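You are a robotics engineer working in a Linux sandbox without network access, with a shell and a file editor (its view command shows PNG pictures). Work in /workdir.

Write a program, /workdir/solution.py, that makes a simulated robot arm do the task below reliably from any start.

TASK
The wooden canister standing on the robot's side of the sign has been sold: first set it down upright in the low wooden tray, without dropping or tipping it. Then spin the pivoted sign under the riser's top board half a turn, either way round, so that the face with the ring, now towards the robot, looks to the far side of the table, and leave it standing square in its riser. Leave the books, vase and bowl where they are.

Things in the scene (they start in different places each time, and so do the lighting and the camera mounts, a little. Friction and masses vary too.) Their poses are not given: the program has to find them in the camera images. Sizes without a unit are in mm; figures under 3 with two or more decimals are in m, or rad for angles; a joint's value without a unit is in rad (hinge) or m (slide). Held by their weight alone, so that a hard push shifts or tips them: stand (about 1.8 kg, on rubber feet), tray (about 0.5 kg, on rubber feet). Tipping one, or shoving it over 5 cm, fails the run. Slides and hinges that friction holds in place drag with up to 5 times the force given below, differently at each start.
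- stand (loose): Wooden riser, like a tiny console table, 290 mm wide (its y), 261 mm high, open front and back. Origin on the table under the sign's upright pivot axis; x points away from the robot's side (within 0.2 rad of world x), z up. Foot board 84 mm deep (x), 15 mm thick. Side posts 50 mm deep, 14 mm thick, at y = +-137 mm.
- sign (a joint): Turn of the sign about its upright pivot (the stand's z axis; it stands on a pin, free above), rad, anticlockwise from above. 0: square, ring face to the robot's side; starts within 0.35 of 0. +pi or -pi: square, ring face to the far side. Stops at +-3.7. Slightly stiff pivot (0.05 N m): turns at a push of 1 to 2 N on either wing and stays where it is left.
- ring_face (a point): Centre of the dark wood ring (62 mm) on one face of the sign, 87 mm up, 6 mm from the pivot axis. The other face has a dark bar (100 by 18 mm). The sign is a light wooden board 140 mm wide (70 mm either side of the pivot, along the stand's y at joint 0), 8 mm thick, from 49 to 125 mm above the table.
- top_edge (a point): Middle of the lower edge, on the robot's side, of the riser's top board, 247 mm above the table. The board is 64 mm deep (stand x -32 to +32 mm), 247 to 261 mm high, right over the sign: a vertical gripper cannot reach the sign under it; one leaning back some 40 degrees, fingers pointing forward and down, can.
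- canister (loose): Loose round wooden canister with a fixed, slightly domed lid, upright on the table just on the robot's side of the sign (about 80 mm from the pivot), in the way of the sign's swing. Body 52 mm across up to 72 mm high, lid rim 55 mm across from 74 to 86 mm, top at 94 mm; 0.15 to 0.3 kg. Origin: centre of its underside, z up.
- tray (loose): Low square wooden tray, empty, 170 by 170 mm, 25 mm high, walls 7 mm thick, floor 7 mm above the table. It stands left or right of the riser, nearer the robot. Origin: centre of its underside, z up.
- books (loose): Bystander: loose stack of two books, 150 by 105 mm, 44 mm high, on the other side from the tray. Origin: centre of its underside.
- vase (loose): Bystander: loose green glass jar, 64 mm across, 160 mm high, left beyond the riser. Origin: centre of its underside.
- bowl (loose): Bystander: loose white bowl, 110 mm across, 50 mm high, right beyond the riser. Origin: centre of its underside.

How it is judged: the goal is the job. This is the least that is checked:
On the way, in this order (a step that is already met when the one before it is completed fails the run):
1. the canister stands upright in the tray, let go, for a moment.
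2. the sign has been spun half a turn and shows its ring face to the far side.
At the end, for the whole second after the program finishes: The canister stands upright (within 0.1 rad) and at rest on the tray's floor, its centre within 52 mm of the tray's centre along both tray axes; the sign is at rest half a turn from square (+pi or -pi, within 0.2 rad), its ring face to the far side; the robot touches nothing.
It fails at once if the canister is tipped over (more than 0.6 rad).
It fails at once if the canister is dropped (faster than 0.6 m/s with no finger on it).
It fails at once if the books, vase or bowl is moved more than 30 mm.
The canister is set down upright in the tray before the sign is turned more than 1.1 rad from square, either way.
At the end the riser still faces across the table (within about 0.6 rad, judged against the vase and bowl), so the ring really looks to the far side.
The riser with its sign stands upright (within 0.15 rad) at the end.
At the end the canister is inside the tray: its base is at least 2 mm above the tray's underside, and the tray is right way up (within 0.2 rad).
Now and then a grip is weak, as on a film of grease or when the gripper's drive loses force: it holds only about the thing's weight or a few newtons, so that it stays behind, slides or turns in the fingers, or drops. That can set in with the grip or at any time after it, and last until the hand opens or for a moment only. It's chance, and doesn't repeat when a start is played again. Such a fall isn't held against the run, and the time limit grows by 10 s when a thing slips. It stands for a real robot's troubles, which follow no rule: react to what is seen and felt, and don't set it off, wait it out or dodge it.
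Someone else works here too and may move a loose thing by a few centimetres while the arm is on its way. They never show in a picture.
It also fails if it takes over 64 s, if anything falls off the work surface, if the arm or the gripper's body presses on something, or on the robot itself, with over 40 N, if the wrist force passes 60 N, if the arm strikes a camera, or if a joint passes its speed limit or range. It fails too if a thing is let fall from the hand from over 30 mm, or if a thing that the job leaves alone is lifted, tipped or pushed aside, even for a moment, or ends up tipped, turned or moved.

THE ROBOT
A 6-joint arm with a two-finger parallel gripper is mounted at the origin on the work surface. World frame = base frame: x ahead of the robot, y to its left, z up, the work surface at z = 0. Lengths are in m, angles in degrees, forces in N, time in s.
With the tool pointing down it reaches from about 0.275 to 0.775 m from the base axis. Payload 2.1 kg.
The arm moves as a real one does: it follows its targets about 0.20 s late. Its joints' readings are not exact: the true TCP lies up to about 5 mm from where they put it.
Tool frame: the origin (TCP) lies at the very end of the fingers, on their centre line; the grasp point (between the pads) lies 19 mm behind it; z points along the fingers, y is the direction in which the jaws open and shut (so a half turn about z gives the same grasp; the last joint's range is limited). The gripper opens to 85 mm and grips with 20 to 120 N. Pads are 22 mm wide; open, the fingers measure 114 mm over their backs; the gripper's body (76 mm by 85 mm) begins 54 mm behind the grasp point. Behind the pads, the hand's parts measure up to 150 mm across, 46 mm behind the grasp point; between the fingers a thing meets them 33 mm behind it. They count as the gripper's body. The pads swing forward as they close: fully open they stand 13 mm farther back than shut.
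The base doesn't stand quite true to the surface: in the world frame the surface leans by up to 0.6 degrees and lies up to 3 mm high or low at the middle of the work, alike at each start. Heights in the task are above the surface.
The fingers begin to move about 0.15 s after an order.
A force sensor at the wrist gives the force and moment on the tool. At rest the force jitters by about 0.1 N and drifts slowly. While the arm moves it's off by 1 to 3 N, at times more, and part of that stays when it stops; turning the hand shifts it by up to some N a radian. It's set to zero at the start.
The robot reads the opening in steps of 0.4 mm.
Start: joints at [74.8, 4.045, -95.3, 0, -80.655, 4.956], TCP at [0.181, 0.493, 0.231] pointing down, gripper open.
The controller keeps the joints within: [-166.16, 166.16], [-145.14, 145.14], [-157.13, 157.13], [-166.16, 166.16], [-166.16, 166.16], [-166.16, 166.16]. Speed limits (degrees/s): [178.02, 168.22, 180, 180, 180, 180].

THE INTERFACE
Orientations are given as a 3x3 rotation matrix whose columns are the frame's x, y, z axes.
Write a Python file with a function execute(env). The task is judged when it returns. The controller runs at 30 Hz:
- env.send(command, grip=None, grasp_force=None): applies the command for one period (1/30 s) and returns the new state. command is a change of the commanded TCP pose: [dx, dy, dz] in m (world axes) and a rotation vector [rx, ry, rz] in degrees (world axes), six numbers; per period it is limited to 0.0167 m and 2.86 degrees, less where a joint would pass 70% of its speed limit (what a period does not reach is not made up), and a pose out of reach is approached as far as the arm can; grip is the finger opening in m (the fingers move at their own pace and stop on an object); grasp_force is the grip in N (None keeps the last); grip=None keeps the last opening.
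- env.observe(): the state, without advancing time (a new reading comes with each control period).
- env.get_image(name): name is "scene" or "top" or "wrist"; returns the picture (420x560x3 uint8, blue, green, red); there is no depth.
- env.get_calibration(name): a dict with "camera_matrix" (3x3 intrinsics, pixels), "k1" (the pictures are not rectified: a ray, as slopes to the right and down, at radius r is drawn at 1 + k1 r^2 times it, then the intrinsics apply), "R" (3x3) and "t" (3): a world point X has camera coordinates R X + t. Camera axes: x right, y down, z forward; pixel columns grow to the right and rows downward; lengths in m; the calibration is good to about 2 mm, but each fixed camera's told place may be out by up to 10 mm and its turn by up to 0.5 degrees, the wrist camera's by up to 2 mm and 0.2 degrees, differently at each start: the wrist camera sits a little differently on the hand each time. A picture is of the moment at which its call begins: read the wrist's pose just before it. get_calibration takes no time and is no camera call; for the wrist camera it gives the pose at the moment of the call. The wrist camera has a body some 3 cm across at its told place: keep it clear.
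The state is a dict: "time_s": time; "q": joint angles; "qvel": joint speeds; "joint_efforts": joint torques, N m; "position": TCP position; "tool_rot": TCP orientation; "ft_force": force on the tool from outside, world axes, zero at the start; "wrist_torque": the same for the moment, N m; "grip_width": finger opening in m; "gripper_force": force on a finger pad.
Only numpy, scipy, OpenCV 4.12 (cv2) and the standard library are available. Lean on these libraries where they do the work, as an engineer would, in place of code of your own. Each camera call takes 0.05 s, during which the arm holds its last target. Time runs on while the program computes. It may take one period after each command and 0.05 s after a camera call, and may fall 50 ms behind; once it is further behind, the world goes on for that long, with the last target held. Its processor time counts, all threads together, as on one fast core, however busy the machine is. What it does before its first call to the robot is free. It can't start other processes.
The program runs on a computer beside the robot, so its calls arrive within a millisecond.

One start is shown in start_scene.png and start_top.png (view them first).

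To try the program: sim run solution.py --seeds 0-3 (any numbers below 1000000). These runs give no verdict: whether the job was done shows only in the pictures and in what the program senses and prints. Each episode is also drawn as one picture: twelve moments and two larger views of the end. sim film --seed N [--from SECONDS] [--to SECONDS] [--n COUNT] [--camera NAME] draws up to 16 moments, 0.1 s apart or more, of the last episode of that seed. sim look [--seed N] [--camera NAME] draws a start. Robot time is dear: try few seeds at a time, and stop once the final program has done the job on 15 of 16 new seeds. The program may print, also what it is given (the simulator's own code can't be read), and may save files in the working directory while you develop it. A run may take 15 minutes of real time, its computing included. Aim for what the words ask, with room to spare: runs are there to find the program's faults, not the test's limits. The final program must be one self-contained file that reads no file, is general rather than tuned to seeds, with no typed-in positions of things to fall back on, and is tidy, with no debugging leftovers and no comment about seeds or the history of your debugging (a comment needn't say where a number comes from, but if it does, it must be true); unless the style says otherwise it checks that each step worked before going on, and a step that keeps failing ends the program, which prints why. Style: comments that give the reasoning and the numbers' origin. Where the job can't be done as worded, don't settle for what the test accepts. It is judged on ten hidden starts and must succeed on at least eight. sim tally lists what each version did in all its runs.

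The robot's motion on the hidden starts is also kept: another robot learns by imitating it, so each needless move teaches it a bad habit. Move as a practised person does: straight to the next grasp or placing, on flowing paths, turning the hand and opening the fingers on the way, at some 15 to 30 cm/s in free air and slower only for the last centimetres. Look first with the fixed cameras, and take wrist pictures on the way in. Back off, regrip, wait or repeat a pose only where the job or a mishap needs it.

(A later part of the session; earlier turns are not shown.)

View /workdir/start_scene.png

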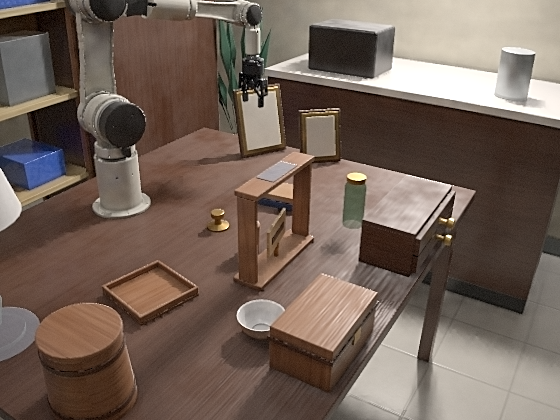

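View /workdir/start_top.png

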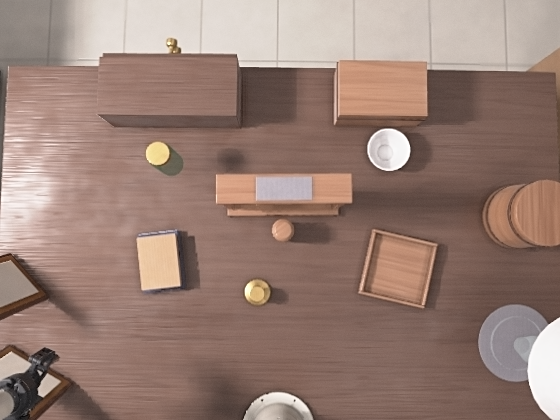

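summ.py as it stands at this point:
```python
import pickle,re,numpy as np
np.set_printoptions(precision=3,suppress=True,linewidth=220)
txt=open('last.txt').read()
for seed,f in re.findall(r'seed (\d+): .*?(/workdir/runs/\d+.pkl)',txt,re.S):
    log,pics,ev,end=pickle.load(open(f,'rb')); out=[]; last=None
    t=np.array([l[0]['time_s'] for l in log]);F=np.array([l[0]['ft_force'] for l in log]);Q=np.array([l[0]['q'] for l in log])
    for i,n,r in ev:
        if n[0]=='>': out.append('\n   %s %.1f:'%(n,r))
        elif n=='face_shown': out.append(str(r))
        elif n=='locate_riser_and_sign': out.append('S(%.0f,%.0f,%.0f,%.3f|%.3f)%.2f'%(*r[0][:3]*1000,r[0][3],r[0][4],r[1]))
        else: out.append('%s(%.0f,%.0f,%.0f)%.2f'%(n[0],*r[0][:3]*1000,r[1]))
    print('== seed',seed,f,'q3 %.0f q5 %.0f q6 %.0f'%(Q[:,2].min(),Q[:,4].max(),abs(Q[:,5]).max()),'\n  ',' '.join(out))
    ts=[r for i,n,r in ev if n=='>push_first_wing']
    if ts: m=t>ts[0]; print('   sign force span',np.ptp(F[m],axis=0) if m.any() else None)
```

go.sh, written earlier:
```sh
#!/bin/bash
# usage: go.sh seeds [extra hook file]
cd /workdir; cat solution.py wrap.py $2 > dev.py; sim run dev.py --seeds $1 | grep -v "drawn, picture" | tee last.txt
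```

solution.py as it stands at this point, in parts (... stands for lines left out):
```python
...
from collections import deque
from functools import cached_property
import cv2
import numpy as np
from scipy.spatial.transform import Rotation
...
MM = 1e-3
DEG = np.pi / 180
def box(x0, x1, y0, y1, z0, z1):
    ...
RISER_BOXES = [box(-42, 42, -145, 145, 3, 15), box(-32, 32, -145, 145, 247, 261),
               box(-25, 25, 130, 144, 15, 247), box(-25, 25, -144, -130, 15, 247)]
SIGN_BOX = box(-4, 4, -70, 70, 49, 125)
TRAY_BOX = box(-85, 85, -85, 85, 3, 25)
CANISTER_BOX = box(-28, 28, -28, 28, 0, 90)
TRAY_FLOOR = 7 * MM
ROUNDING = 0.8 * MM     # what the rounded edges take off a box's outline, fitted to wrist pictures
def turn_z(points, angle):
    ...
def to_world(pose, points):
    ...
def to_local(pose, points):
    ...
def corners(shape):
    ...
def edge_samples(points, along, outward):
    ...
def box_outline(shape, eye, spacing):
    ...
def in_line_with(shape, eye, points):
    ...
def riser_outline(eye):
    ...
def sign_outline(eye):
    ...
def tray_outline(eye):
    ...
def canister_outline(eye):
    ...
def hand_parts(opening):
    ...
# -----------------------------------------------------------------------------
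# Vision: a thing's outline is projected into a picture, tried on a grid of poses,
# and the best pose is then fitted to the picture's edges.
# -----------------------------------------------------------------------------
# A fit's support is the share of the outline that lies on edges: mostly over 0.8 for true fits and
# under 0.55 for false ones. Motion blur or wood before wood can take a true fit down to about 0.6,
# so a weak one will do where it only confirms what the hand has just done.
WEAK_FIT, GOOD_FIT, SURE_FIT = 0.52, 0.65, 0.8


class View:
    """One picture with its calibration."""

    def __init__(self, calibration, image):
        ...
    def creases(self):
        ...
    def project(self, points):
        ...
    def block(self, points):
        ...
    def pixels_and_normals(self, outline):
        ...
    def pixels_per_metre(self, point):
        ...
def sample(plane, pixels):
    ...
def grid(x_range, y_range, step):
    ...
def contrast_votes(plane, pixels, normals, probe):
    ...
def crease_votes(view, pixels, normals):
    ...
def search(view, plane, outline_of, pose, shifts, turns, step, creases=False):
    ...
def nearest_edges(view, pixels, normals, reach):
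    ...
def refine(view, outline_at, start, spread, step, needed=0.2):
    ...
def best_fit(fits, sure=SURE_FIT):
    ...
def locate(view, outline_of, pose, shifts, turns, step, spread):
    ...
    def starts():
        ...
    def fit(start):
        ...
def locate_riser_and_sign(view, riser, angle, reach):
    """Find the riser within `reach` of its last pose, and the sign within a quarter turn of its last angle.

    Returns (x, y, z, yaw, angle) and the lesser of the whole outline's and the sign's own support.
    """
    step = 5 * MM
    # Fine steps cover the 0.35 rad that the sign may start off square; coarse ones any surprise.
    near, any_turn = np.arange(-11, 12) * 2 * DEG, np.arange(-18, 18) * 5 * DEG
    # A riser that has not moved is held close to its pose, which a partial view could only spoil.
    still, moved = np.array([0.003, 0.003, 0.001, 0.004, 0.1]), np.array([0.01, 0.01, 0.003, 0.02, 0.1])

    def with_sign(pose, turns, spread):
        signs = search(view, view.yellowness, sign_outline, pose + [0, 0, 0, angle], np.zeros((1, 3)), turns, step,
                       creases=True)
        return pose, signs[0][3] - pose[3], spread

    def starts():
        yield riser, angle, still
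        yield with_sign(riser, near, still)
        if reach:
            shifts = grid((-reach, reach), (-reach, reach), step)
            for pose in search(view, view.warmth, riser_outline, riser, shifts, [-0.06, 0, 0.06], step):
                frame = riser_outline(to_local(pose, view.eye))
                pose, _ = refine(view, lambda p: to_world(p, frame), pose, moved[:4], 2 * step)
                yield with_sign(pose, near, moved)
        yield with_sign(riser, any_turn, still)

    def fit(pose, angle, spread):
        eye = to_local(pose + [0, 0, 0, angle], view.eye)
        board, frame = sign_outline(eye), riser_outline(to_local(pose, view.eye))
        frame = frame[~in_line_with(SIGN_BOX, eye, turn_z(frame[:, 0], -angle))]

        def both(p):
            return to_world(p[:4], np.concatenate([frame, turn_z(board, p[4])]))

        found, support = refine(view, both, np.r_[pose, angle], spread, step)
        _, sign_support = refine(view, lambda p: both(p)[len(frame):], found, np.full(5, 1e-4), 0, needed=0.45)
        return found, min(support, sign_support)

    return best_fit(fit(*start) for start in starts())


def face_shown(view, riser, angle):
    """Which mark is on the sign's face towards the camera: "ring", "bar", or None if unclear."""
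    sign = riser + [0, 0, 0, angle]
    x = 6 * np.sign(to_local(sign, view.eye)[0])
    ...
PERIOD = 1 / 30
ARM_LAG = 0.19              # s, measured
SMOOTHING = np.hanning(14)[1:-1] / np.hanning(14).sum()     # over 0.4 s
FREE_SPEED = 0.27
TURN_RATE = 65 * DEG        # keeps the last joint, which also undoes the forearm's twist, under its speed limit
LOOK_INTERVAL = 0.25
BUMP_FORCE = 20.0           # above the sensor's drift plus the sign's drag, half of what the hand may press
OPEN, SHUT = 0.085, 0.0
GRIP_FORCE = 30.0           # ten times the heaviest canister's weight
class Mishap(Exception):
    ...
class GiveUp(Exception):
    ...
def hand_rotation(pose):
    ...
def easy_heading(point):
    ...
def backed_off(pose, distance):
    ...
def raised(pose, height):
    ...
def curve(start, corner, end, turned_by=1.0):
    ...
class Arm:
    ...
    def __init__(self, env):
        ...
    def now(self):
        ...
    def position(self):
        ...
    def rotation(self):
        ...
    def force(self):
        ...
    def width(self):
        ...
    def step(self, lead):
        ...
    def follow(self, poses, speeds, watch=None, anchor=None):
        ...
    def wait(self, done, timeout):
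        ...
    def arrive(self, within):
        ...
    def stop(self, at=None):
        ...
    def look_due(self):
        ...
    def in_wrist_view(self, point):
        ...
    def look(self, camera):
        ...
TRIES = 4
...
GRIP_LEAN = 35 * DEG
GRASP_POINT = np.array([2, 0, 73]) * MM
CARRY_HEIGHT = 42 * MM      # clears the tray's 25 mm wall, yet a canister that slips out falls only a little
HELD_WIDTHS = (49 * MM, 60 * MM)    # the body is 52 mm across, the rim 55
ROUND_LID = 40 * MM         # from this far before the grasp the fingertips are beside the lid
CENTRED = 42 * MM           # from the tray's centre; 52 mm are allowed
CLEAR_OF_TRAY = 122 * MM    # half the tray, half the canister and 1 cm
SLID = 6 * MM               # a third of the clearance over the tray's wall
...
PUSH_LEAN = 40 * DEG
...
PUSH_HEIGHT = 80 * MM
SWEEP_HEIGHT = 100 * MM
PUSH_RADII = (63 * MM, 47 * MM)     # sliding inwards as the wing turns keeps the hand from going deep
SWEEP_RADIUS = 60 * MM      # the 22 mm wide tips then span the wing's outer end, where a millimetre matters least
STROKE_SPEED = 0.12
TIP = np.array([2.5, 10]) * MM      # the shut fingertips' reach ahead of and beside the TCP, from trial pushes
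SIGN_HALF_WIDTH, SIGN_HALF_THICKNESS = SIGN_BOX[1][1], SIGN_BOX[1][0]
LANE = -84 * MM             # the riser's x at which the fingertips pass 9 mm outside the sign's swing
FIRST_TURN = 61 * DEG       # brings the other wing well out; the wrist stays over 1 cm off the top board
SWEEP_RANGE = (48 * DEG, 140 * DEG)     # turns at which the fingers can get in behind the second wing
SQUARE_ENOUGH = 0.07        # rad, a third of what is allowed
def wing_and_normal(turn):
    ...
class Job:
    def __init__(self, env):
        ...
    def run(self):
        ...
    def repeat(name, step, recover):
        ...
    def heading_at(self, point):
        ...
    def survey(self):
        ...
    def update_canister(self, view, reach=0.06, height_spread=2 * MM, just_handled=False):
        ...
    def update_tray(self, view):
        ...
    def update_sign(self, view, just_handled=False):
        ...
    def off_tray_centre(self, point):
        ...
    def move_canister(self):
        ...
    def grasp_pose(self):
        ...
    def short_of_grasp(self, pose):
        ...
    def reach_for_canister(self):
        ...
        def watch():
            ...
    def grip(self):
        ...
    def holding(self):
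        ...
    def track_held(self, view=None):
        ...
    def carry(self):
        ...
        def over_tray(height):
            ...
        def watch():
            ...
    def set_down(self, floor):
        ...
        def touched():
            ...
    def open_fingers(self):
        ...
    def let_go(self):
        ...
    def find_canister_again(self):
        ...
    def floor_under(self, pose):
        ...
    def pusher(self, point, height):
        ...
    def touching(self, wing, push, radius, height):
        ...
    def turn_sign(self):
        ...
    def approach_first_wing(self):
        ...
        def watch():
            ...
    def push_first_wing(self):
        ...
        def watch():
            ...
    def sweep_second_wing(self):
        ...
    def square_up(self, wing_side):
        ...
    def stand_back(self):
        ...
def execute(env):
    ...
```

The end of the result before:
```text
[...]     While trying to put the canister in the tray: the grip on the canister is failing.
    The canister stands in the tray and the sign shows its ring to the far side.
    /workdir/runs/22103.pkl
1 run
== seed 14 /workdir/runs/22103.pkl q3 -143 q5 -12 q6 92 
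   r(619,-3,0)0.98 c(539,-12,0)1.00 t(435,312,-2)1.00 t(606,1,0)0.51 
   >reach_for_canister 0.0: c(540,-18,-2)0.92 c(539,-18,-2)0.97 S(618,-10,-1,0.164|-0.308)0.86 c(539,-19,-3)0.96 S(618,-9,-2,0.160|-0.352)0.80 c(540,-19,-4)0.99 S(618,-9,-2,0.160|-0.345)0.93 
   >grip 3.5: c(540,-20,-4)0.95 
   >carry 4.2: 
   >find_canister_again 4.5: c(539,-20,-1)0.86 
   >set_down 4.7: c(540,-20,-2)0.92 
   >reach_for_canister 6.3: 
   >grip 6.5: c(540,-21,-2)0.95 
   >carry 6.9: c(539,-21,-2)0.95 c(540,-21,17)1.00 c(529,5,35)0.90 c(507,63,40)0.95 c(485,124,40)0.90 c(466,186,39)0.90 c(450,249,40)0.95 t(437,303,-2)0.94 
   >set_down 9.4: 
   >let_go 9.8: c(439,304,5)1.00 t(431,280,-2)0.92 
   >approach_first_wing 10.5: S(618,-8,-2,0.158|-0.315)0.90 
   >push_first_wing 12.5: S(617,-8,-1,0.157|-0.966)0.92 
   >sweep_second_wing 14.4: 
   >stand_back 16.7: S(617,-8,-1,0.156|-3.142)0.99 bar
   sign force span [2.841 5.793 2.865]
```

```bash
cd /workdir && sim film --seed 13 --from 4.7 --to 7 --n 12; python3 - <<'EOF'
import pickle,numpy as np
np.set_printoptions(precision=3,suppress=True,linewidth=200)
for f,a,b in (('runs/22103.pkl',3.9,6.6),('runs/21777.pkl',4.6,6)):
    log,pics,ev,end=pickle.load(open(f,'rb'))
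    for st,c,g in log:
        if a<st['time_s']<b: print(round(st['time_s'],2),np.array(st['position']),np.array(st['ft_force']),round(st['grip_width'],4),round(st['gripper_force'],1),g)
EOF
```

```text
picture: /workdir/pics/part_2_13.png
3.91 [ 0.55  -0.018  0.057] [ 0.406  0.982 -0.401] 0.0851 0.0 0.0
3.94 [ 0.551 -0.018  0.056] [ 0.764  1.234 -0.499] 0.0851 0.0 0.0
3.98 [ 0.551 -0.018  0.055] [0.559 0.793 0.024] 0.0851 0.0 0.0
4.01 [ 0.552 -0.018  0.055] [ 0.917  0.653 -0.273] 0.0837 0.0 0.0
4.04 [ 0.552 -0.018  0.055] [ 0.758  0.773 -0.177] 0.0794 0.0 0.0
4.08 [ 0.553 -0.018  0.055] [ 0.555  0.815 -0.467] 0.0751 0.0 0.0
4.11 [ 0.553 -0.018  0.055] [ 0.325  1.062 -0.294] 0.0705 0.0 0.0
4.14 [ 0.553 -0.018  0.055] [ 0.398  0.629 -0.166] 0.0659 0.0 0.0
4.17 [ 0.553 -0.018  0.055] [ 0.267  0.781 -0.305] 0.0609 0.0 0.0
4.21 [ 0.553 -0.018  0.055] [0.284 0.717 0.164] 0.0562 0.0 0.0
4.24 [ 0.554 -0.018  0.055] [-0.967  0.999  4.743] 0.0534 30.5 0.0
4.33 [ 0.554 -0.018  0.055] [1.178 0.879 2.712] 0.0534 32.1 0.0
4.36 [ 0.554 -0.018  0.055] [-0.446  0.781  5.002] 0.0534 32.3 0.0
4.39 [ 0.554 -0.018  0.055] [-1.262  1.153  6.175] 0.0534 32.4 0.0
4.42 [ 0.554 -0.018  0.055] [0.321 0.767 0.246] 0.0534 31.9 0.0
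4.46 [ 0.554 -0.018  0.055] [0.256 0.732 2.125] 0.0534 32.0 0.0
4.49 [ 0.554 -0.018  0.055] [0.185 0.887 0.617] 0.0538 14.0 0.0
4.53 [ 0.553 -0.018  0.055] [0.662 0.879 0.201] 0.0538 10.2 0.0
4.56 [ 0.553 -0.018  0.055] [ 0.56   0.755 -1.203] 0.0538 9.5 0.0
4.59 [ 0.552 -0.018  0.055] [ 0.582  0.736 -1.255] 0.0538 9.1 0.0
4.62 [ 0.552 -0.018  0.056] [ 0.352  0.471 -1.33 ] 0.0538 9.0 0.0
4.66 [ 0.552 -0.018  0.058] [ 0.219  0.393 -1.256] 0.0538 8.8 0.0
4.69 [ 0.553 -0.018  0.059] [ 0.168  0.321 -1.025] 0.0538 8.6 0.0
4.72 [ 0.553 -0.018  0.061] [ 0.532  0.8   -0.968] 0.0538 8.5 0.0
4.81 [ 0.553 -0.018  0.063] [ 0.501  1.428 -1.092] 0.0538 8.3 0.0
4.84 [ 0.553 -0.018  0.063] [ 0.606  1.27  -0.792] 0.0538 8.3 0.0
4.88 [ 0.553 -0.018  0.063] [ 0.879  1.409 -1.156] 0.0538 8.3 0.0
4.91 [ 0.553 -0.018  0.063] [ 0.8    1.352 -0.786] 0.0538 8.3 0.0
4.94 [ 0.553 -0.018  0.063] [ 0.881  1.363 -0.771] 0.0538 8.3 0.0
4.97 [ 0.553 -0.018  0.063] [ 0.706  1.349 -0.814] 0.0538 8.3 0.0
5.01 [ 0.553 -0.018  0.063] [ 0.936  1.314 -0.63 ] 0.0538 8.3 0.0
5.04 [ 0.553 -0.018  0.063] [ 1.211  1.425 -0.765] 0.0538 8.3 0.0
5.08 [ 0.553 -0.018  0.063] [ 0.894  1.481 -0.002] 0.0538 8.3 0.0
5.11 [ 0.553 -0.018  0.063] [0.53  1.408 0.547] 0.0538 8.4 0.0
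5.14 [ 0.553 -0.018  0.062] [0.328 1.465 0.308] 0.0538 8.4 0.0
5.17 [ 0.553 -0.018  0.062] [0.142 1.665 0.668] 0.0538 8.5 0.0
5.21 [ 0.554 -0.018  0.061] [0.069 1.748 0.616] 0.0538 8.5 0.0
5.24 [ 0.554 -0.018  0.061] [0.379 1.54  0.707] 0.0538 8.6 0.0
5.28 [ 0.554 -0.018  0.06 ] [0.024 1.553 0.515] 0.0538 8.7 0.0
5.31 [ 0.554 -0.018  0.059] [0.236 1.769 0.613] 0.0538 8.8 0.0
5.34 [ 0.554 -0.018  0.059] [0.303 1.606 0.271] 0.0538 8.9 0.0
5.38 [ 0.554 -0.018  0.058] [0.479 1.59  0.53 ] 0.0538 9.0 0.0
5.41 [ 0.554 -0.018  0.057] [0.232 1.762 0.776] 0.0538 9.1 0.0
5.44 [ 0.554 -0.018  0.056] [-0.01   1.139  0.589] 0.0538 9.2 0.0
5.47 [ 0.553 -0.018  0.055] [0.173 1.424 0.477] 0.0538 9.3 0.0
5.51 [ 0.553 -0.018  0.055] [0.331 1.924 0.607] 0.0538 9.4 0.0
5.54 [ 0.553 -0.018  0.054] [0.514 1.518 0.575] 0.0538 9.4 0.0
5.58 [ 0.553 -0.018  0.054] [0.622 1.601 0.603] 0.0538 9.5 0.058
5.61 [ 0.553 -0.018  0.053] [0.637 1.616 0.404] 0.0538 9.5 0.058
5.64 [ 0.553 -0.018  0.053] [0.559 1.737 0.413] 0.0538 9.5 0.058
5.67 [ 0.553 -0.018  0.053] [0.339 1.791 0.412] 0.0538 9.5 0.058
5.71 [ 0.553 -0.018  0.053] [ 0.551  0.61  -0.34 ] 0.0552 0.0 0.058
5.74 [ 0.553 -0.018  0.053] [ 0.583  0.607 -0.368] 0.0577 0.0 0.058
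5.78 [ 0.553 -0.018  0.053] [ 0.733  0.709 -0.262] 0.058 0.0 0.058
5.81 [ 0.553 -0.018  0.053] [ 0.466  0.895 -0.246] 0.058 0.0 0.058
5.84 [ 0.553 -0.018  0.053] [ 0.51   0.709 -0.307] 0.058 0.0 0.058
5.88 [ 0.553 -0.018  0.053] [ 0.424  0.665 -0.331] 0.058 0.0 0.058
5.91 [ 0.553 -0.018  0.053] [ 0.647  0.813 -0.372] 0.058 0.0 0.058
5.94 [ 0.553 -0.018  0.053] [ 0.554  0.781 -0.231] 0.058 0.0 0.058
5.97 [ 0.553 -0.018  0.053] [ 0.506  0.575 -0.271] 0.058 0.0 0.058
6.01 [ 0.553 -0.018  0.053] [ 0.552  0.715 -0.171] 0.058 0.0 0.058
6.04 [ 0.553 -0.018  0.053] [ 0.384  0.741 -0.281] 0.058 0.0 0.058
6.08 [ 0.553 -0.018  0.053] [ 0.292  0.714 -0.282] 0.058 0.0 0.058
6.11 [ 0.553 -0.018  0.053] [ 0.429  0.933 -0.1  ] 0.058 0.0 0.058
6.14 [ 0.553 -0.018  0.053] [ 0.324  0.587 -0.294] 0.058 0.0 0.058
6.17 [ 0.553 -0.018  0.053] [ 0.697  0.877 -0.252] 0.058 0.0 0.085
6.21 [ 0.553 -0.018  0.053] [ 0.337  0.722 -0.431] 0.058 0.0 0.085
6.24 [ 0.553 -0.018  0.053] [ 0.427  0.764 -0.136] 0.058 0.0 0.085
6.28 [ 0.553 -0.018  0.053] [ 0.555  0.75  -0.115] 0.058 0.0 0.085
6.31 [ 0.553 -0.018  0.053] [ 0.097  0.89  -0.112] 0.0595 0.0 0.085
6.34 [ 0.553 -0.018  0.053] [0.457 0.469 0.036] 0.0637 0.0 0.085
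6.42 [ 0.553 -0.018  0.053] [ 0.404  0.652 -0.182] 0.0755 0.0 0.085
6.46 [ 0.553 -0.018  0.053] [ 0.565  0.793 -0.212] 0.0797 0.0 0.085
6.49 [ 0.553 -0.018  0.053] [ 0.405  0.872 -0.127] 0.084 0.0 0.0
6.53 [ 0.553 -0.018  0.053] [ 0.695  0.691 -0.127] 0.0847 0.0 0.0
6.56 [ 0.553 -0.018  0.053] [ 0.549  0.606 -0.194] 0.0851 0.0 0.0
6.59 [ 0.553 -0.018  0.053] [ 0.494  0.555 -0.168] 0.0851 0.0 0.0
4.61 [0.551 0.057 0.065] [-0.522  2.09  -3.424] 0.0534 31.8 0.0
4.64 [0.552 0.057 0.068] [-0.55   2.364 -3.972] 0.0534 31.8 0.0
4.67 [0.552 0.057 0.071] [-0.705  2.269 -3.717] 0.0534 31.8 0.0
4.71 [0.552 0.057 0.075] [-1.055  2.002 -3.292] 0.0534 31.8 0.0
4.74 [0.552 0.057 0.079] [-0.841  1.708 -3.732] 0.0534 31.8 0.0
4.83 [0.552 0.06  0.088] [-0.589  1.509 -2.299] 0.0534 31.8 0.0
4.86 [0.552 0.061 0.091] [-0.942  2.305 -2.808] 0.0534 31.8 0.0
4.89 [0.551 0.063 0.093] [-0.419  1.545 -3.146] 0.0534 31.8 0.0
4.92 [0.551 0.066 0.095] [-0.6    1.576 -2.603] 0.0534 31.8 0.058
4.96 [0.55  0.069 0.096] [-0.33   1.178 -2.592] 0.0534 31.8 0.058
4.99 [0.549 0.073 0.097] [-0.581  0.943 -2.686] 0.0534 31.8 0.058
5.03 [0.548 0.079 0.097] [-0.541  0.94  -2.911] 0.0534 31.8 0.058
5.06 [0.546 0.085 0.097] [-0.795  1.02  -1.817] 0.0548 0.0 0.058
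5.14 [0.542 0.102 0.098] [-0.159  2.149 -1.233] 0.058 0.0 0.058
5.17 [0.54  0.109 0.098] [-0.079  3.306 -0.669] 0.058 0.0 0.058
5.21 [0.539 0.115 0.098] [-0.874  3.452 -1.039] 0.058 0.0 0.058
5.24 [0.537 0.119 0.099] [-0.991  3.093 -1.382] 0.058 0.0 0.058
5.28 [0.537 0.121 0.099] [-0.806  3.288 -1.182] 0.058 0.0 0.058
5.31 [0.536 0.123 0.098] [-0.529  2.642 -1.322] 0.058 0.0 0.058
5.34 [0.536 0.124 0.098] [-0.787  1.931 -1.13 ] 0.058 0.0 0.058
5.42 [0.535 0.125 0.098] [-0.89   1.707 -1.304] 0.058 0.0 0.058
5.46 [0.535 0.125 0.098] [-0.823  1.724 -1.181] 0.058 0.0 0.058
5.49 [0.535 0.125 0.098] [-0.806  1.758 -1.348] 0.058 0.0 0.058
5.53 [0.535 0.125 0.098] [-0.858  1.803 -1.453] 0.058 0.0 0.0
5.56 [0.535 0.125 0.098] [-0.537  1.748 -1.369] 0.058 0.0 0.0
5.59 [0.535 0.125 0.098] [-0.789  1.932 -1.202] 0.058 0.0 0.0
5.62 [0.535 0.125 0.098] [-1.013  1.744 -1.182] 0.058 0.0 0.0
5.66 [0.535 0.125 0.097] [-0.691  1.887 -1.201] 0.0566 0.0 0.0
5.69 [0.535 0.125 0.097] [-0.622  1.789 -1.077] 0.052 0.0 0.0
5.72 [0.535 0.125 0.096] [-0.503  1.935 -1.084] 0.0473 0.0 0.0
5.76 [0.535 0.126 0.094] [-0.367  1.791 -1.271] 0.0424 0.0 0.085
5.79 [0.535 0.126 0.092] [-0.225  2.143 -1.339] 0.0374 0.0 0.085
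5.83 [0.535 0.125 0.09 ] [-0.968  2.157 -2.514] 0.0324 0.0 0.085
5.86 [0.534 0.125 0.089] [-0.7    1.872 -1.899] 0.0274 0.0 0.085
5.89 [0.534 0.125 0.089] [-1.537  1.455 -1.591] 0.026 0.0 0.085
5.92 [0.534 0.125 0.09 ] [-1.151  2.035 -1.436] 0.0306 0.0 0.085
5.96 [0.534 0.125 0.091] [-0.687  1.871 -1.061] 0.0356 0.0 0.085
5.99 [0.535 0.126 0.093] [-0.719  2.061 -0.494] 0.0406 0.0 0.085
```

View /workdir/pics/part_2_13.png

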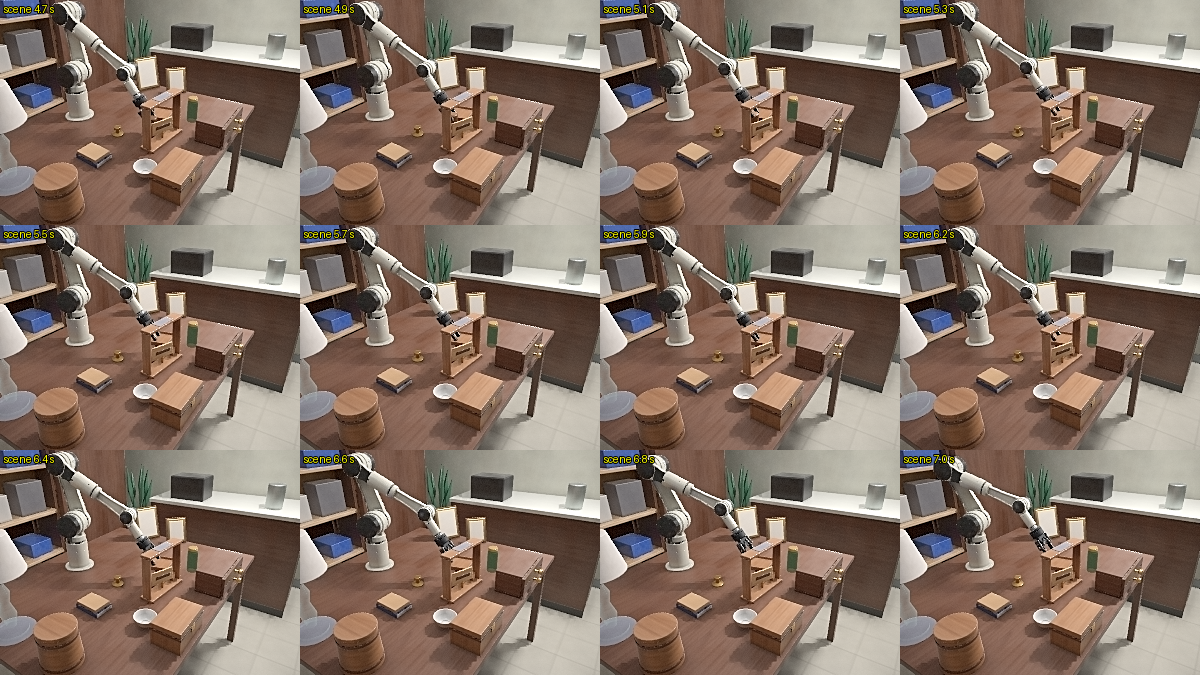

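```bash
cd /workdir && python3 - <<'EOF'
import pickle,numpy as np,cv2
log,pics,ev,end=pickle.load(open('runs/21777.pkl','rb'))
ims=[p[2] for p in pics[-5:]]+[end['top'][1]]
cv2.imwrite('pics/a.png',np.vstack([np.hstack(ims[:3]),np.hstack(ims[3:])]))
print([round(p[3]['time_s'],2) for p in pics[-5:]])
EOF
```

View /workdir/pics/a.png

```text
[5.06, 5.34, 6.89, 7.01, 7.12]
```

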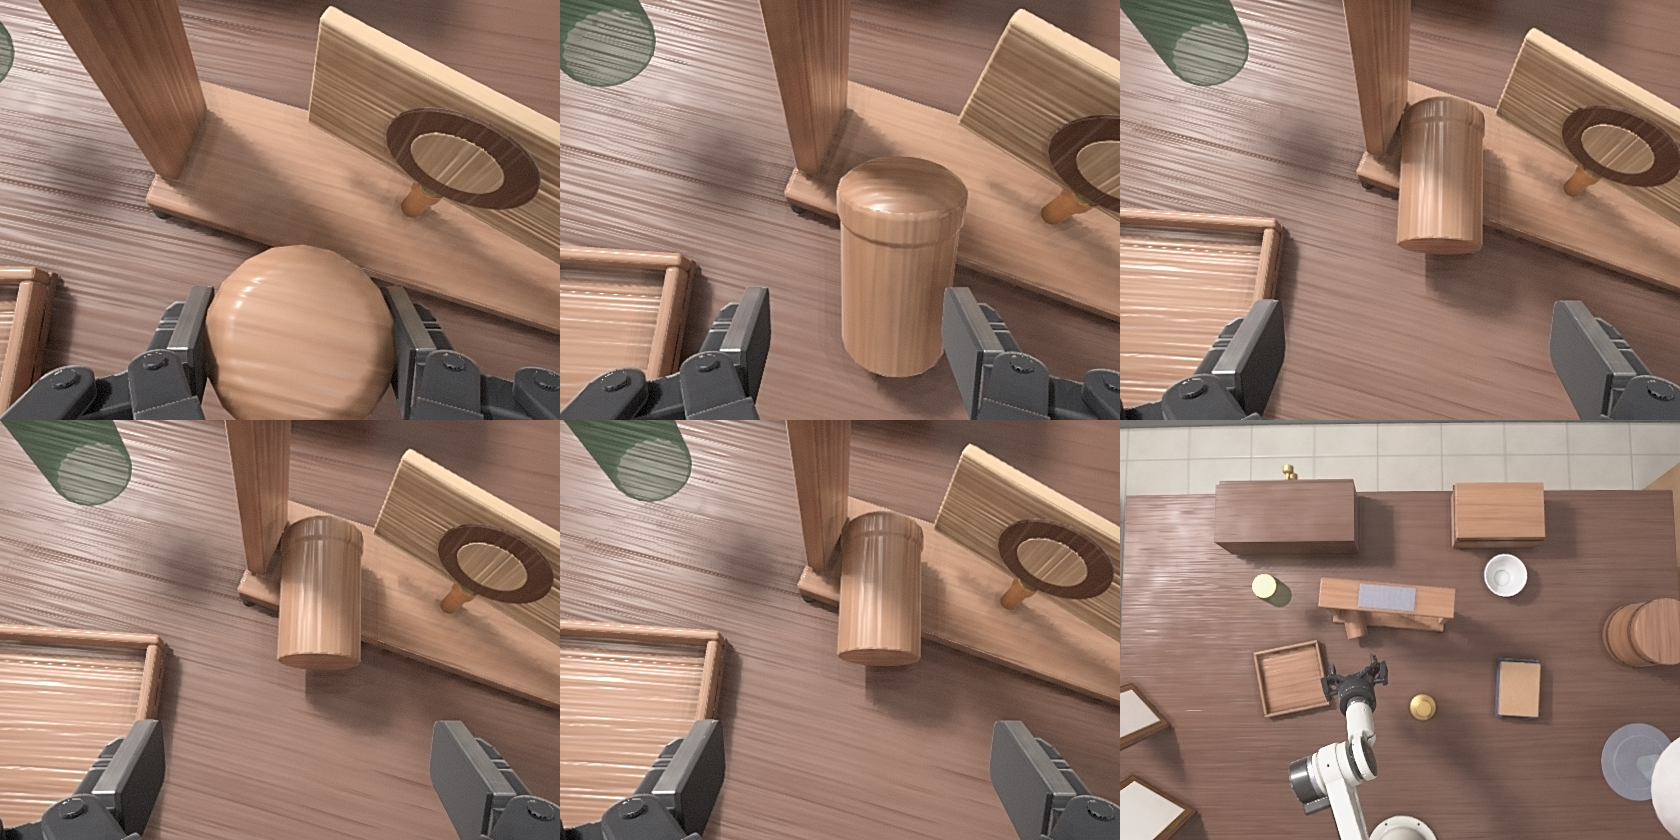

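```bash
cd /workdir && cat > hook_shift.py <<'EOF'

def CALHOOK(P,n,c):
    if n=='top':
        c=dict(c); c['t']=np.array(c['t'])+np.array(c['R'])@np.array([0.02,-0.025,0])
    return c
_sw=Job.sweep_second_wing
def _short(self):
    global TIP
    old=TIP; TIP=np.array([13,10])*MM
    try: _sw(self)
    finally: TIP=old
Job.sweep_second_wing=_short
EOF
./go.sh 15 hook_shift.py; python3 summ.py
```

```text
seed 15: ran (19.93 s, 0.38 s of it while the program computed)
  peaks (forces smoothed over 0.04 s; joint_speed as a share of its limit): {'wrist_N': 25.57, 'joint_speed': 0.41}
  printed:
    While trying to turn the sign: the first push was not seen to bring the other wing out.
    While trying to turn the sign: the sign stands 0.22 rad off half a turn.
    The canister stands in the tray and the sign shows its ring to the far side.
    /workdir/runs/23270.pkl
1 run
== seed 15 /workdir/runs/23270.pkl q3 -143 q5 -11 q6 137 
   r(594,52,0)0.95 c(511,55,0)1.00 t(416,342,-2)1.00 t(584,54,0)0.39 
   >reach_for_canister 0.0: c(530,29,0)0.81 c(529,29,0)0.86 S(611,25,-2,-0.175|0.204)0.76 c(530,29,-0)1.00 S(612,28,-2,-0.176|0.214)0.97 c(530,29,-1)1.00 S(611,30,-2,-0.176|0.209)0.87 
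   >grip 3.4: c(530,30,-1)0.95 
   >carry 4.1: c(529,30,-0)0.95 c(529,30,22)0.95 c(520,56,39)1.00 c(499,116,41)0.95 c(477,178,41)0.90 c(454,239,41)0.90 t(435,312,-2)0.92 c(433,297,40)0.95 t(434,317,-2)0.86 c(436,304,38)0.90 t(435,313,0)0.97 
   >set_down 6.8: 
   >let_go 7.3: c(437,314,7)1.00 t(434,312,2)0.97 
   >approach_first_wing 8.0: S(609,24,0,-0.201|0.188)0.86 
   >push_first_wing 9.9: S(609,24,1,-0.200|-0.982)0.50 
   >stand_back 11.8: S(608,27,3,-0.177|-1.079)0.66 None 
   >sweep_second_wing 12.7: 
   >stand_back 15.5: S(607,27,3,-0.178|-2.921)0.92 bar 
   >stand_back 16.2: S(608,27,2,-0.179|-2.917)0.93 bar 
   >square_up 16.3: 
   >stand_back 17.7: S(608,27,2,-0.179|-3.210)0.92 bar
   sign force span [4.722 6.495 3.227]
```

```bash
cd /workdir && cat pick.py; python3 - <<'EOF'
import pickle
log,pics,ev,end=pickle.load(open('runs/23270.pkl','rb'))
for i,n,r in ev:
    if n=='locate_riser_and_sign': print(i,pics[i][3]['time_s'],r)
EOF
```

```text
import pickle,sys,numpy as np,cv2,solution as S
ims=[]
for a in sys.argv[1:]:
  f,idx=a.split(':'); log,pics,ev,end=pickle.load(open(f'runs/{f}.pkl','rb'))
  sg=[(i,r) for i,n,r in ev if n=='locate_riser_and_sign']
  for k in map(int,idx.split(',')):
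    i,r=sg[k]; im=pics[i][2].copy(); v=S.View(pics[i][1],im)
    for ol,pose in ((S.riser_outline,r[0][:4]),(S.sign_outline,r[0][:4]+[0,0,0,r[0][4]])):
      for p in v.project(S.to_world(pose,ol(S.to_local(pose,v.eye)))[:,0]):
        if abs(p).max()<2000: cv2.circle(im,(int(p[0]+.5),int(p[1]+.5)),1,(0,255,0) if r[1]>.65 else (0,0,255),-1)
    cv2.putText(im,'%s %d pic%d %.2f'%(f,k,i,r[1]),(5,410),0,.6,(0,255,255),2); ims.append(im)
while len(ims)%4: ims.append(ims[0]*0)
cv2.imwrite('pics/a.png',np.vstack([np.hstack(ims[i:i+4]) for i in range(0,len(ims),4)]))
2 2.45 (array([ 0.61113067,  0.0246225 , -0.00165083, -0.17531638,  0.20371993]), np.float64(0.7638888888888888))
3 2.7833 (array([ 0.61150024,  0.02784295, -0.00198479, -0.17603855,  0.2138651 ]), np.float64(0.9736842105263158))
4 3.1 (array([ 0.61082382,  0.02960521, -0.00217653, -0.17594337,  0.20890286]), np.float64(0.8679245283018868))
15 9.7833 (array([ 6.08624368e-01,  2.41858392e-02,  3.14063736e-04, -2.00568038e-01,
        1.88112190e-01]), np.float64(0.8641975308641975))
16 11.5167 (array([ 6.09319625e-01,  2.40962630e-02,  7.13689228e-04, -1.99618738e-01,
       -9.81835945e-01]), np.float64(0.5))
17 12.6667 (array([ 0.60784213,  0.02735289,  0.00309026, -0.17680152, -1.07862843]), np.float64(0.65625))
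18 16.1833 (array([ 6.07435764e-01,  2.69765952e-02,  2.78415236e-03, -1.77762550e-01,
       -2.92144320e+00]), np.float64(0.9166666666666666))
19 16.2667 (array([ 6.07928798e-01,  2.70999814e-02,  2.45474508e-03, -1.78542791e-01,
       -2.91689662e+00]), np.float64(0.9305555555555556))
20 18.4833 (array([ 6.07659854e-01,  2.73419104e-02,  2.44786672e-03, -1.79208374e-01,
       -3.21004317e+00]), np.float64(0.92))
```

```bash
cd /workdir && python3 pick.py 23270:2,3,4,5,6,8
```

View /workdir/pics/a.png

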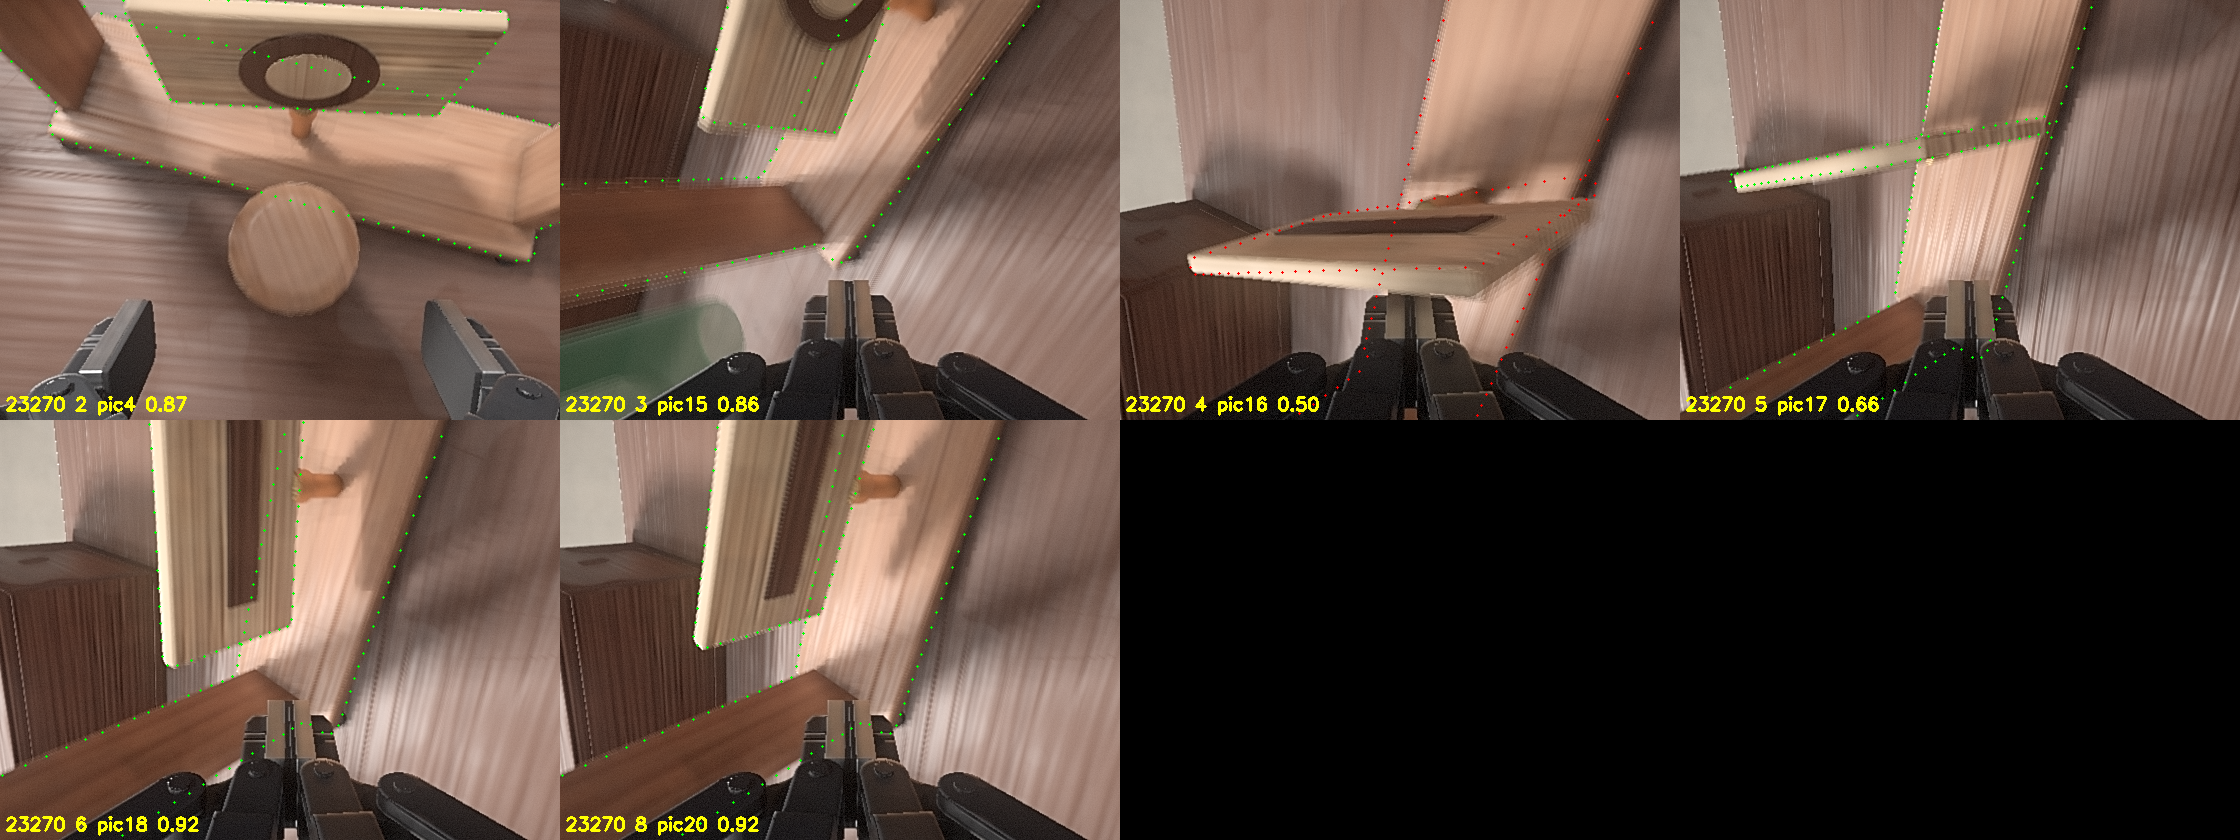

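```bash
cd /workdir && cat t7.py; cat > t8.py <<'EOF'
import pickle,sys,numpy as np,solution as S,glob,os
np.set_printoptions(precision=3,suppress=True,linewidth=200)
old=S.best_fit
def bf(fits,sure=S.SURE_FIT):
    fits=list(fits); bf.all=fits; return old(iter(fits),sure)
S.best_fit=bf
for f in sorted(glob.glob('runs/*.pkl'),key=os.path.getmtime)[-16:]:
    log,pics,ev,end=pickle.load(open(f,'rb')); last=None; ph=''
    for i,n,r in ev:
        if n[0]=='>': ph=n
        if n=='locate_riser_and_sign':
            if ph=='>approach_first_wing' and last is not None:
                v=S.View(pics[i][1],pics[i][2]); st=pics[i][3]
                for part in S.hand_parts(st['grip_width']): v.block(part@np.array(st['tool_rot']).T+st['position'])
                S.locate_riser_and_sign(v,last[:4],last[4],0.05)
                print(f,i,' | '.join('%s %.2f'%(np.round((p-last)*1000).astype(int),s) for p,s in bf.all[:4]))
            if r[1]>.65: last=r[0]
EOF
python3 t8.py
```

```text
from t3 import *
import sys
# replay the sign looks of recorded runs as a chain, then again from displaced priors
for f in sys.argv[1:]:
    log,pics,ev,end=pickle.load(open(f'runs/{f}.pkl','rb'))
    R=ev[0][2][0].copy(); ang=0; can=None; phase=''; k=0; print('==',f,R)
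    side=np.sign(max([e for e in ev[:4] if e[1]=='tray_outline'],key=lambda e:e[2][1])[2][0][1])
    for i,n,r in ev:
        if n[0]=='>':
            if n=='>stand_back' and phase=='>sweep_second_wing': ang=-side*np.pi
            phase=n
        if n=='canister_outline': can=r[0]
        if n!='locate_riser_and_sign': continue
        v=view(pics[i]); reach=.05
        if phase in('>pick_up','>reach_for_canister'): v.block(to_world(can,corners(CANISTER_BOX)))
        if phase=='>push_first_wing' and abs(to_local(R,pics[i][3]['position'])[1])<.04: reach=0; ang=-side*1.0
        t=time.process_time(); p,s=locate_riser_and_sign(v,R,ang,reach); t=time.process_time()-t
        if s>.65: R,ang=p[:4],p[4]
        o=[locate_riser_and_sign(v,R+pert(.03)+[0,0,0,rng.uniform(-.08,.08)],ang+.1,reach) for _ in range(5)] if reach else []
        print(phase[:6],i,p,'%.2f %.0fms |'%(s,t*1000),' '.join('%.0f/%.2f'%(np.linalg.norm(q[:2]-R[:2])*1000,u) for q,u in o))
runs/14755.pkl 14 [ 2 -3  0 -1  4] 0.88 | [ 2 -3  0 -1  4] 0.88 | [  2  -1   1 -13  -9] 0.78 | [  1  34   1   3 418] 0.00
runs/15754.pkl 14 [  1   0   0  -2 -12] 0.89 | [  1   0   0  -2 -14] 0.89 | [  0   0   2 -13  -3] 0.87 | [  0   0   1 -17  -7] 0.83
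runs/16752.pkl 16 [ 0 -1  0  1  1] 0.89 | [ 0 -1  0  1  1] 0.89 | [  5  -2  -2  -3 -10] 0.62 | [ 12 -53  -3   2 186] 0.40
runs/18384.pkl 14 [  2   1   1  -2 -13] 0.97 | [  2   1   1  -2 -16] 0.97 | [ 1  0  3 -6 -1] 0.97 | [  1   1   2 -11  -7] 0.97
runs/19764.pkl 13 [ 2  1  0 -1 31] 0.66 | [ 2  1  0 -1 31] 0.66 | [  3   3  -2  -7 -10] 0.59 | [  3   4  -3  -8 -20] 0.66
runs/20157.pkl 16 [-1 -2  0 -1  2] 0.83 | [-1 -1  0 -2  1] 0.83 | [-1 -2  1 -3 11] 0.83 | [-1 -1  0 -7 -1] 0.87
runs/22103.pkl 17 [ 0  0  1 -2 30] 0.90 | [ 0  0  1 -2 31] 0.90 | [ -2   0   2 -16  36] 0.87 | [-12  59   4 -13 279] 0.48
runs/23270.pkl 15 [  0  -1   0  -1 -48] 0.78 | [  0  -1   0  -1 -53] 0.79 | [ -2  -5   2 -25 -21] 0.86 | [ -2  -6   3 -22 -18] 0.85
```

```bash
cd /workdir && cp solution.py prev.py && python3 - <<'EOF'
s=open('solution.py').read()
s=s.replace("""        _, sign_support = refine(view, lambda p: both(p)[len(frame):], found, np.full(5, 1e-4), 0, needed=0.45)
        return found, min(support, sign_support)
""","""        _, sign_support = refine(view, lambda p: both(p)[len(frame):], found, np.full(5, 1e-4), 0, needed=0.45)
        # A loose fit that ends up by the old pose has more likely bent to motion blur than found a move.
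        doubtful = spread is moved and np.linalg.norm((found - np.r_[riser, 0])[:2]) < 8 * MM
        return found, min(support, sign_support) - 0.1 * doubtful
""")
s=s.replace("WEAK_FIT, GOOD_FIT, SURE_FIT = 0.52, 0.65, 0.8","WEAK_FIT, GOOD_FIT, SURE_FIT = 0.52, 0.65, 0.8")
s=s.replace("    return best_fit(fit(*start) for start in starts())\n","    return best_fit((fit(*start) for start in starts()), 0.75)      # the lesser of two supports runs a little lower\n")
s=s.replace("np.linalg.norm((found - np.r_[riser, 0])[:2])","np.linalg.norm(found[:2] - riser[:2])")
open('solution.py','w').write(s)
EOF
python3 t7.py $(ls -t runs | head -10 | grep -v 21777 | sed 's/.pkl//')
```

```text
== 23270 [ 0.5943  0.0518  0.0002 -0.1874]
>reach 2 [ 0.6111  0.0246 -0.0017 -0.1753  0.2037] 0.76 113ms | 1/0.80 0/0.73 1/0.80 2/0.76 1/0.80
>reach 3 [ 0.6115  0.0278 -0.002  -0.176   0.2139] 0.97 6ms | 0/0.96 0/0.96 0/0.96 0/0.94 0/0.94
>reach 4 [ 0.6108  0.0296 -0.0022 -0.1759  0.2089] 0.87 7ms | 0/0.85 0/0.87 0/0.87 0/0.89 0/0.87
>appro 15 [ 0.6108  0.0287 -0.0017 -0.1773  0.161 ] 0.78 8ms | 5/0.86 5/0.86 5/0.89 5/0.86 5/0.89
>push_ 16 [ 0.6095  0.0284 -0.0006 -0.1774 -1.0705] 0.88 8ms | 
>stand 17 [ 0.6097  0.0281  0.0004 -0.1776 -1.079 ] 0.70 102ms | 2/0.64 2/0.62 2/0.64 2/0.64 2/0.59
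>stand 18 [ 0.609   0.0282  0.0013 -0.1782 -2.9254] 0.92 33ms | 2/0.94 2/0.97 2/0.94 2/0.95 2/0.97
>stand 19 [ 0.6086  0.0277  0.0017 -0.179  -2.9219] 0.93 8ms | 1/0.96 0/0.97 1/0.96 1/0.96 1/0.96
>stand 20 [ 0.6079  0.0276  0.0022 -0.1797 -3.2142] 0.88 33ms | 0/0.93 0/0.93 0/0.93 0/0.91 0/0.93
== 22103 [ 0.6189 -0.0032  0.0001  0.1486]
>reach 2 [ 0.6179 -0.0098 -0.0006  0.1643 -0.3085] 0.76 56ms | 1/0.74 1/0.90 1/0.83 1/0.74 1/0.86
>reach 3 [ 0.6181 -0.0086 -0.0018  0.1602 -0.3523] 0.80 7ms | 0/0.92 0/0.91 0/0.91 0/0.91 0/0.91
>reach 4 [ 0.6178 -0.0087 -0.0022  0.1596 -0.3453] 0.93 8ms | 0/0.92 0/0.92 0/0.92 0/0.92 0/0.90
>appro 17 [ 0.618  -0.0083 -0.0016  0.158  -0.3149] 0.90 7ms | 2/0.87 2/0.90 2/0.90 2/0.87 2/0.87
>push_ 18 [ 0.6169 -0.0081 -0.0012  0.1566 -0.9665] 0.92 8ms | 
>stand 19 [ 0.6169 -0.0078 -0.0012  0.1555 -3.1429] 1.00 8ms | 24/0.72 0/0.99 0/1.00 0/0.99 0/0.99
== 20157 [ 0.5874  0.0397  0.0001 -0.1376]
>reach 1 [ 0.5853  0.0403 -0.0001 -0.1367  0.0386] 0.42 95ms | 30/0.21 34/0.32 45/0.42 33/0.27 42/0.35
>reach 2 [ 0.5835  0.04    0.0001 -0.1377 -0.1902] 0.82 28ms | 3/0.77 3/0.77 3/0.77 2/0.87 3/0.77
>reach 3 [ 0.5823  0.0389  0.0006 -0.1243 -0.1876] 0.78 55ms | 0/0.90 0/0.90 0/0.91 0/0.89 0/0.88
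>reach 4 [ 0.5827  0.0388  0.0006 -0.1248 -0.1916] 0.87 8ms | 0/0.87 0/0.86 0/0.86 0/0.87 0/0.88
>appro 16 [ 0.582   0.0372  0.0008 -0.1263 -0.1895] 0.83 8ms | 1/0.83 1/0.83 1/0.83 1/0.83 1/0.83
>push_ 17 [ 0.5818  0.0365  0.0008 -0.1254 -0.9913] 0.90 7ms | 
>stand 18 [ 0.5814  0.0362  0.0006 -0.1252 -3.0937] 0.95 7ms | 0/0.95 0/0.92 0/0.93 0/0.93 0/0.96
== 19764 [ 0.5693 -0.0014  0.0001 -0.1851]
>reach 2 [ 0.5835  0.0364 -0.0006 -0.1812 -0.0192] 0.60 108ms | 28/0.35 23/0.42 17/0.56 35/0.56 7/0.38
>reach 3 [ 0.5774  0.0005 -0.0047 -0.1815 -0.2556] 0.78 65ms | 0/0.69 0/0.67 0/0.67 0/0.67 0/0.67
>reach 4 [ 0.5773  0.0016 -0.0047 -0.1808 -0.262 ] 0.85 7ms | 0/0.83 0/0.85 0/0.85 0/0.85 0/0.83
>appro 13 [ 0.5792  0.0024 -0.0047 -0.1816 -0.2315] 0.66 119ms | 5/0.64 3/0.66 2/0.76 3/0.66 3/0.66
>push_ 14 [ 0.575   0.0047 -0.0042 -0.1813 -1.0054] 0.76 7ms | 
>stand 15 [ 0.5793  0.0071 -0.0046 -0.1806 -3.097 ] 0.85 7ms | 1/0.87 1/0.85 2/0.85 1/0.86 1/0.85
== 18384 [ 0.6268 -0.0245  0.0002 -0.1411]
>reach 2 [ 0.6241 -0.0188 -0.0002 -0.1446  0.1621] 0.89 34ms | 1/0.92 1/0.92 1/0.92 1/0.92 1/0.92
>reach 3 [ 0.6242 -0.0185 -0.0014 -0.1417  0.134 ] 0.76 7ms | 1/0.96 1/0.97 1/0.97 1/0.96 1/0.97
>reach 4 [ 0.6248 -0.0186 -0.0026 -0.1394  0.1238] 0.83 7ms | 0/0.87 0/0.87 0/0.87 0/0.86 0/0.88
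>appro 14 [ 0.6264 -0.0182 -0.0018 -0.1401  0.1193] 0.97 7ms | 1/0.97 1/0.97 1/0.97 1/0.97 1/0.97
>push_ 15 [ 0.627  -0.0195 -0.0014 -0.1384 -0.8876] 0.69 53ms | 
>stand 16 [ 0.6266 -0.0186 -0.001  -0.1379 -0.8877] 0.89 8ms | 1/0.86 1/0.86 1/0.88 1/0.84 1/0.88
>stand 17 [ 0.6265 -0.019  -0.0009 -0.1382 -3.1354] 0.97 7ms | 0/0.97 0/0.99 1/0.93 0/0.97 0/0.99
== 17758 [ 0.6337 -0.0143  0.0002  0.1022]
>reach 2 [ 0.6212 -0.0154 -0.0021  0.108  -0.2718] 0.82 56ms | 0/0.82 0/0.81 0/0.84 0/0.85 0/0.84
>reach 3 [ 0.6209 -0.0151 -0.0018  0.1107 -0.2752] 0.87 6ms | 0/0.88 0/0.88 0/0.88 0/0.88 0/0.88
>reach 4 [ 0.621  -0.015  -0.0017  0.1124 -0.279 ] 0.90 7ms | 0/0.94 0/0.94 0/0.94 0/0.94 0/0.92
>reach 5 [ 0.6206 -0.0155 -0.0015  0.114  -0.2829] 0.93 6ms | 1/0.74 0/0.72 1/0.72 1/0.72 1/0.72
>appro 15 [ 0.6202 -0.0137 -0.0015  0.1361 -0.2704] 0.76 80ms | 6/0.61 2/0.69 1/0.79 1/0.86 1/0.83
>appro 16 [ 0.6211 -0.0144 -0.0008  0.1347 -0.2883] 0.91 9ms | 1/0.95 2/0.97 2/0.97 1/0.97 1/1.00
>push_ 17 [ 0.6213 -0.0146 -0.0006  0.1336  1.0452] 0.89 8ms | 
>stand 18 [ 0.6199 -0.0144  0.      0.1319  3.1153] 0.91 7ms | 2/0.97 2/0.97 2/0.97 2/0.97 2/0.97
== 16752 [0.5916 0.0324 0.0002 0.1061]
>reach 1 [0.5857 0.0399 0.0003 0.0718 0.0136] 0.62 105ms | 8/0.56 8/0.56 8/0.59 8/0.56 10/0.66
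>reach 2 [ 0.5896  0.0426 -0.0039  0.1213 -0.0728] 0.76 58ms | 1/0.61 1/0.62 1/0.62 1/0.62 1/0.61
>reach 3 [ 0.5882  0.042  -0.0039  0.1198 -0.0406] 0.91 8ms | 0/0.88 0/0.88 0/0.87 0/0.88 0/0.88
>reach 4 [ 0.5882  0.0421 -0.0033  0.1201 -0.0327] 0.89 10ms | 0/0.87 0/0.87 0/0.87 0/0.87 0/0.87
>reach 5 [ 0.5882  0.0417 -0.003   0.1205 -0.0376] 0.97 10ms | 0/0.97 0/0.97 0/0.97 0/0.97 0/0.97
>appro 16 [ 0.5884  0.0412 -0.0028  0.1213 -0.0371] 0.89 7ms | 14/0.55 5/0.62 5/0.69 5/0.73 4/0.73
>push_ 17 [ 0.5885  0.0412 -0.0025  0.1214  1.0028] 0.81 9ms | 
>stand 18 [ 0.5878  0.0405 -0.0015  0.1215  3.1478] 0.96 9ms | 7/0.74 7/0.74 30/0.78 7/0.74 6/0.74
== 15754 [0.5951 0.0479 0.0001 0.1811]
>reach 1 [0.5964 0.04   0.0011 0.1588 0.3551] 0.70 93ms | 4/0.62 4/0.56 28/0.62 2/0.62 3/0.62
>reach 2 [0.5965 0.0402 0.0011 0.1625 0.3596] 0.77 7ms | 1/0.86 5/0.56 1/0.86 5/0.56 1/0.86
>reach 3 [ 0.5978  0.0403 -0.0022  0.1844  0.3264] 0.83 61ms | 0/0.93 0/0.93 0/0.94 0/0.90 0/0.90
>reach 4 [ 0.5976  0.0403 -0.0024  0.1853  0.3229] 0.86 9ms | 0/0.92 0/0.92 0/0.92 0/0.92 0/0.95
>appro 14 [ 0.5992  0.0408 -0.0023  0.1832  0.3105] 0.89 8ms | 2/0.90 2/0.90 2/0.90 1/0.94 2/0.83
>push_ 15 [ 0.5998  0.04   -0.0016  0.1836 -0.9472] 0.59 56ms | 
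>stand 16 [ 0.5992  0.0402 -0.0013  0.1828 -0.9489] 0.78 8ms | 3/0.94 13/0.52 11/0.53 4/0.56 5/0.59
>stand 17 [ 0.5991  0.0402 -0.0009  0.1829 -3.1227] 0.95 7ms | 1/0.97 0/0.92 1/0.97 1/0.98 1/0.98
== 14755 [ 0.5777 -0.0281  0.0001  0.032 ]
>reach 2 [ 0.5762 -0.0168 -0.0042  0.042   0.0973] 0.82 61ms | 1/0.76 1/0.76 1/0.76 1/0.73 1/0.76
>reach 3 [ 0.5746 -0.0176 -0.004   0.0417  0.1369] 0.78 8ms | 0/0.71 0/0.76 0/0.71 0/0.71 1/0.74
>reach 4 [ 0.5747 -0.0178 -0.0038  0.0416  0.1295] 0.75 98ms | 0/0.76 0/0.78 0/0.76 0/0.76 0/0.76
>appro 14 [ 0.5768 -0.0205 -0.0037  0.0403  0.1381] 0.76 8ms | 2/0.83 1/0.79 1/0.78 2/0.81 1/0.79
>push_ 15 [ 0.5754 -0.0186 -0.0033  0.04    0.9994] 0.83 9ms | 
>stand 16 [ 0.5788 -0.0212 -0.0038  0.0407  3.1587] 0.93 8ms | 2/0.93 2/0.93 2/0.93 2/0.93 1/0.93
```

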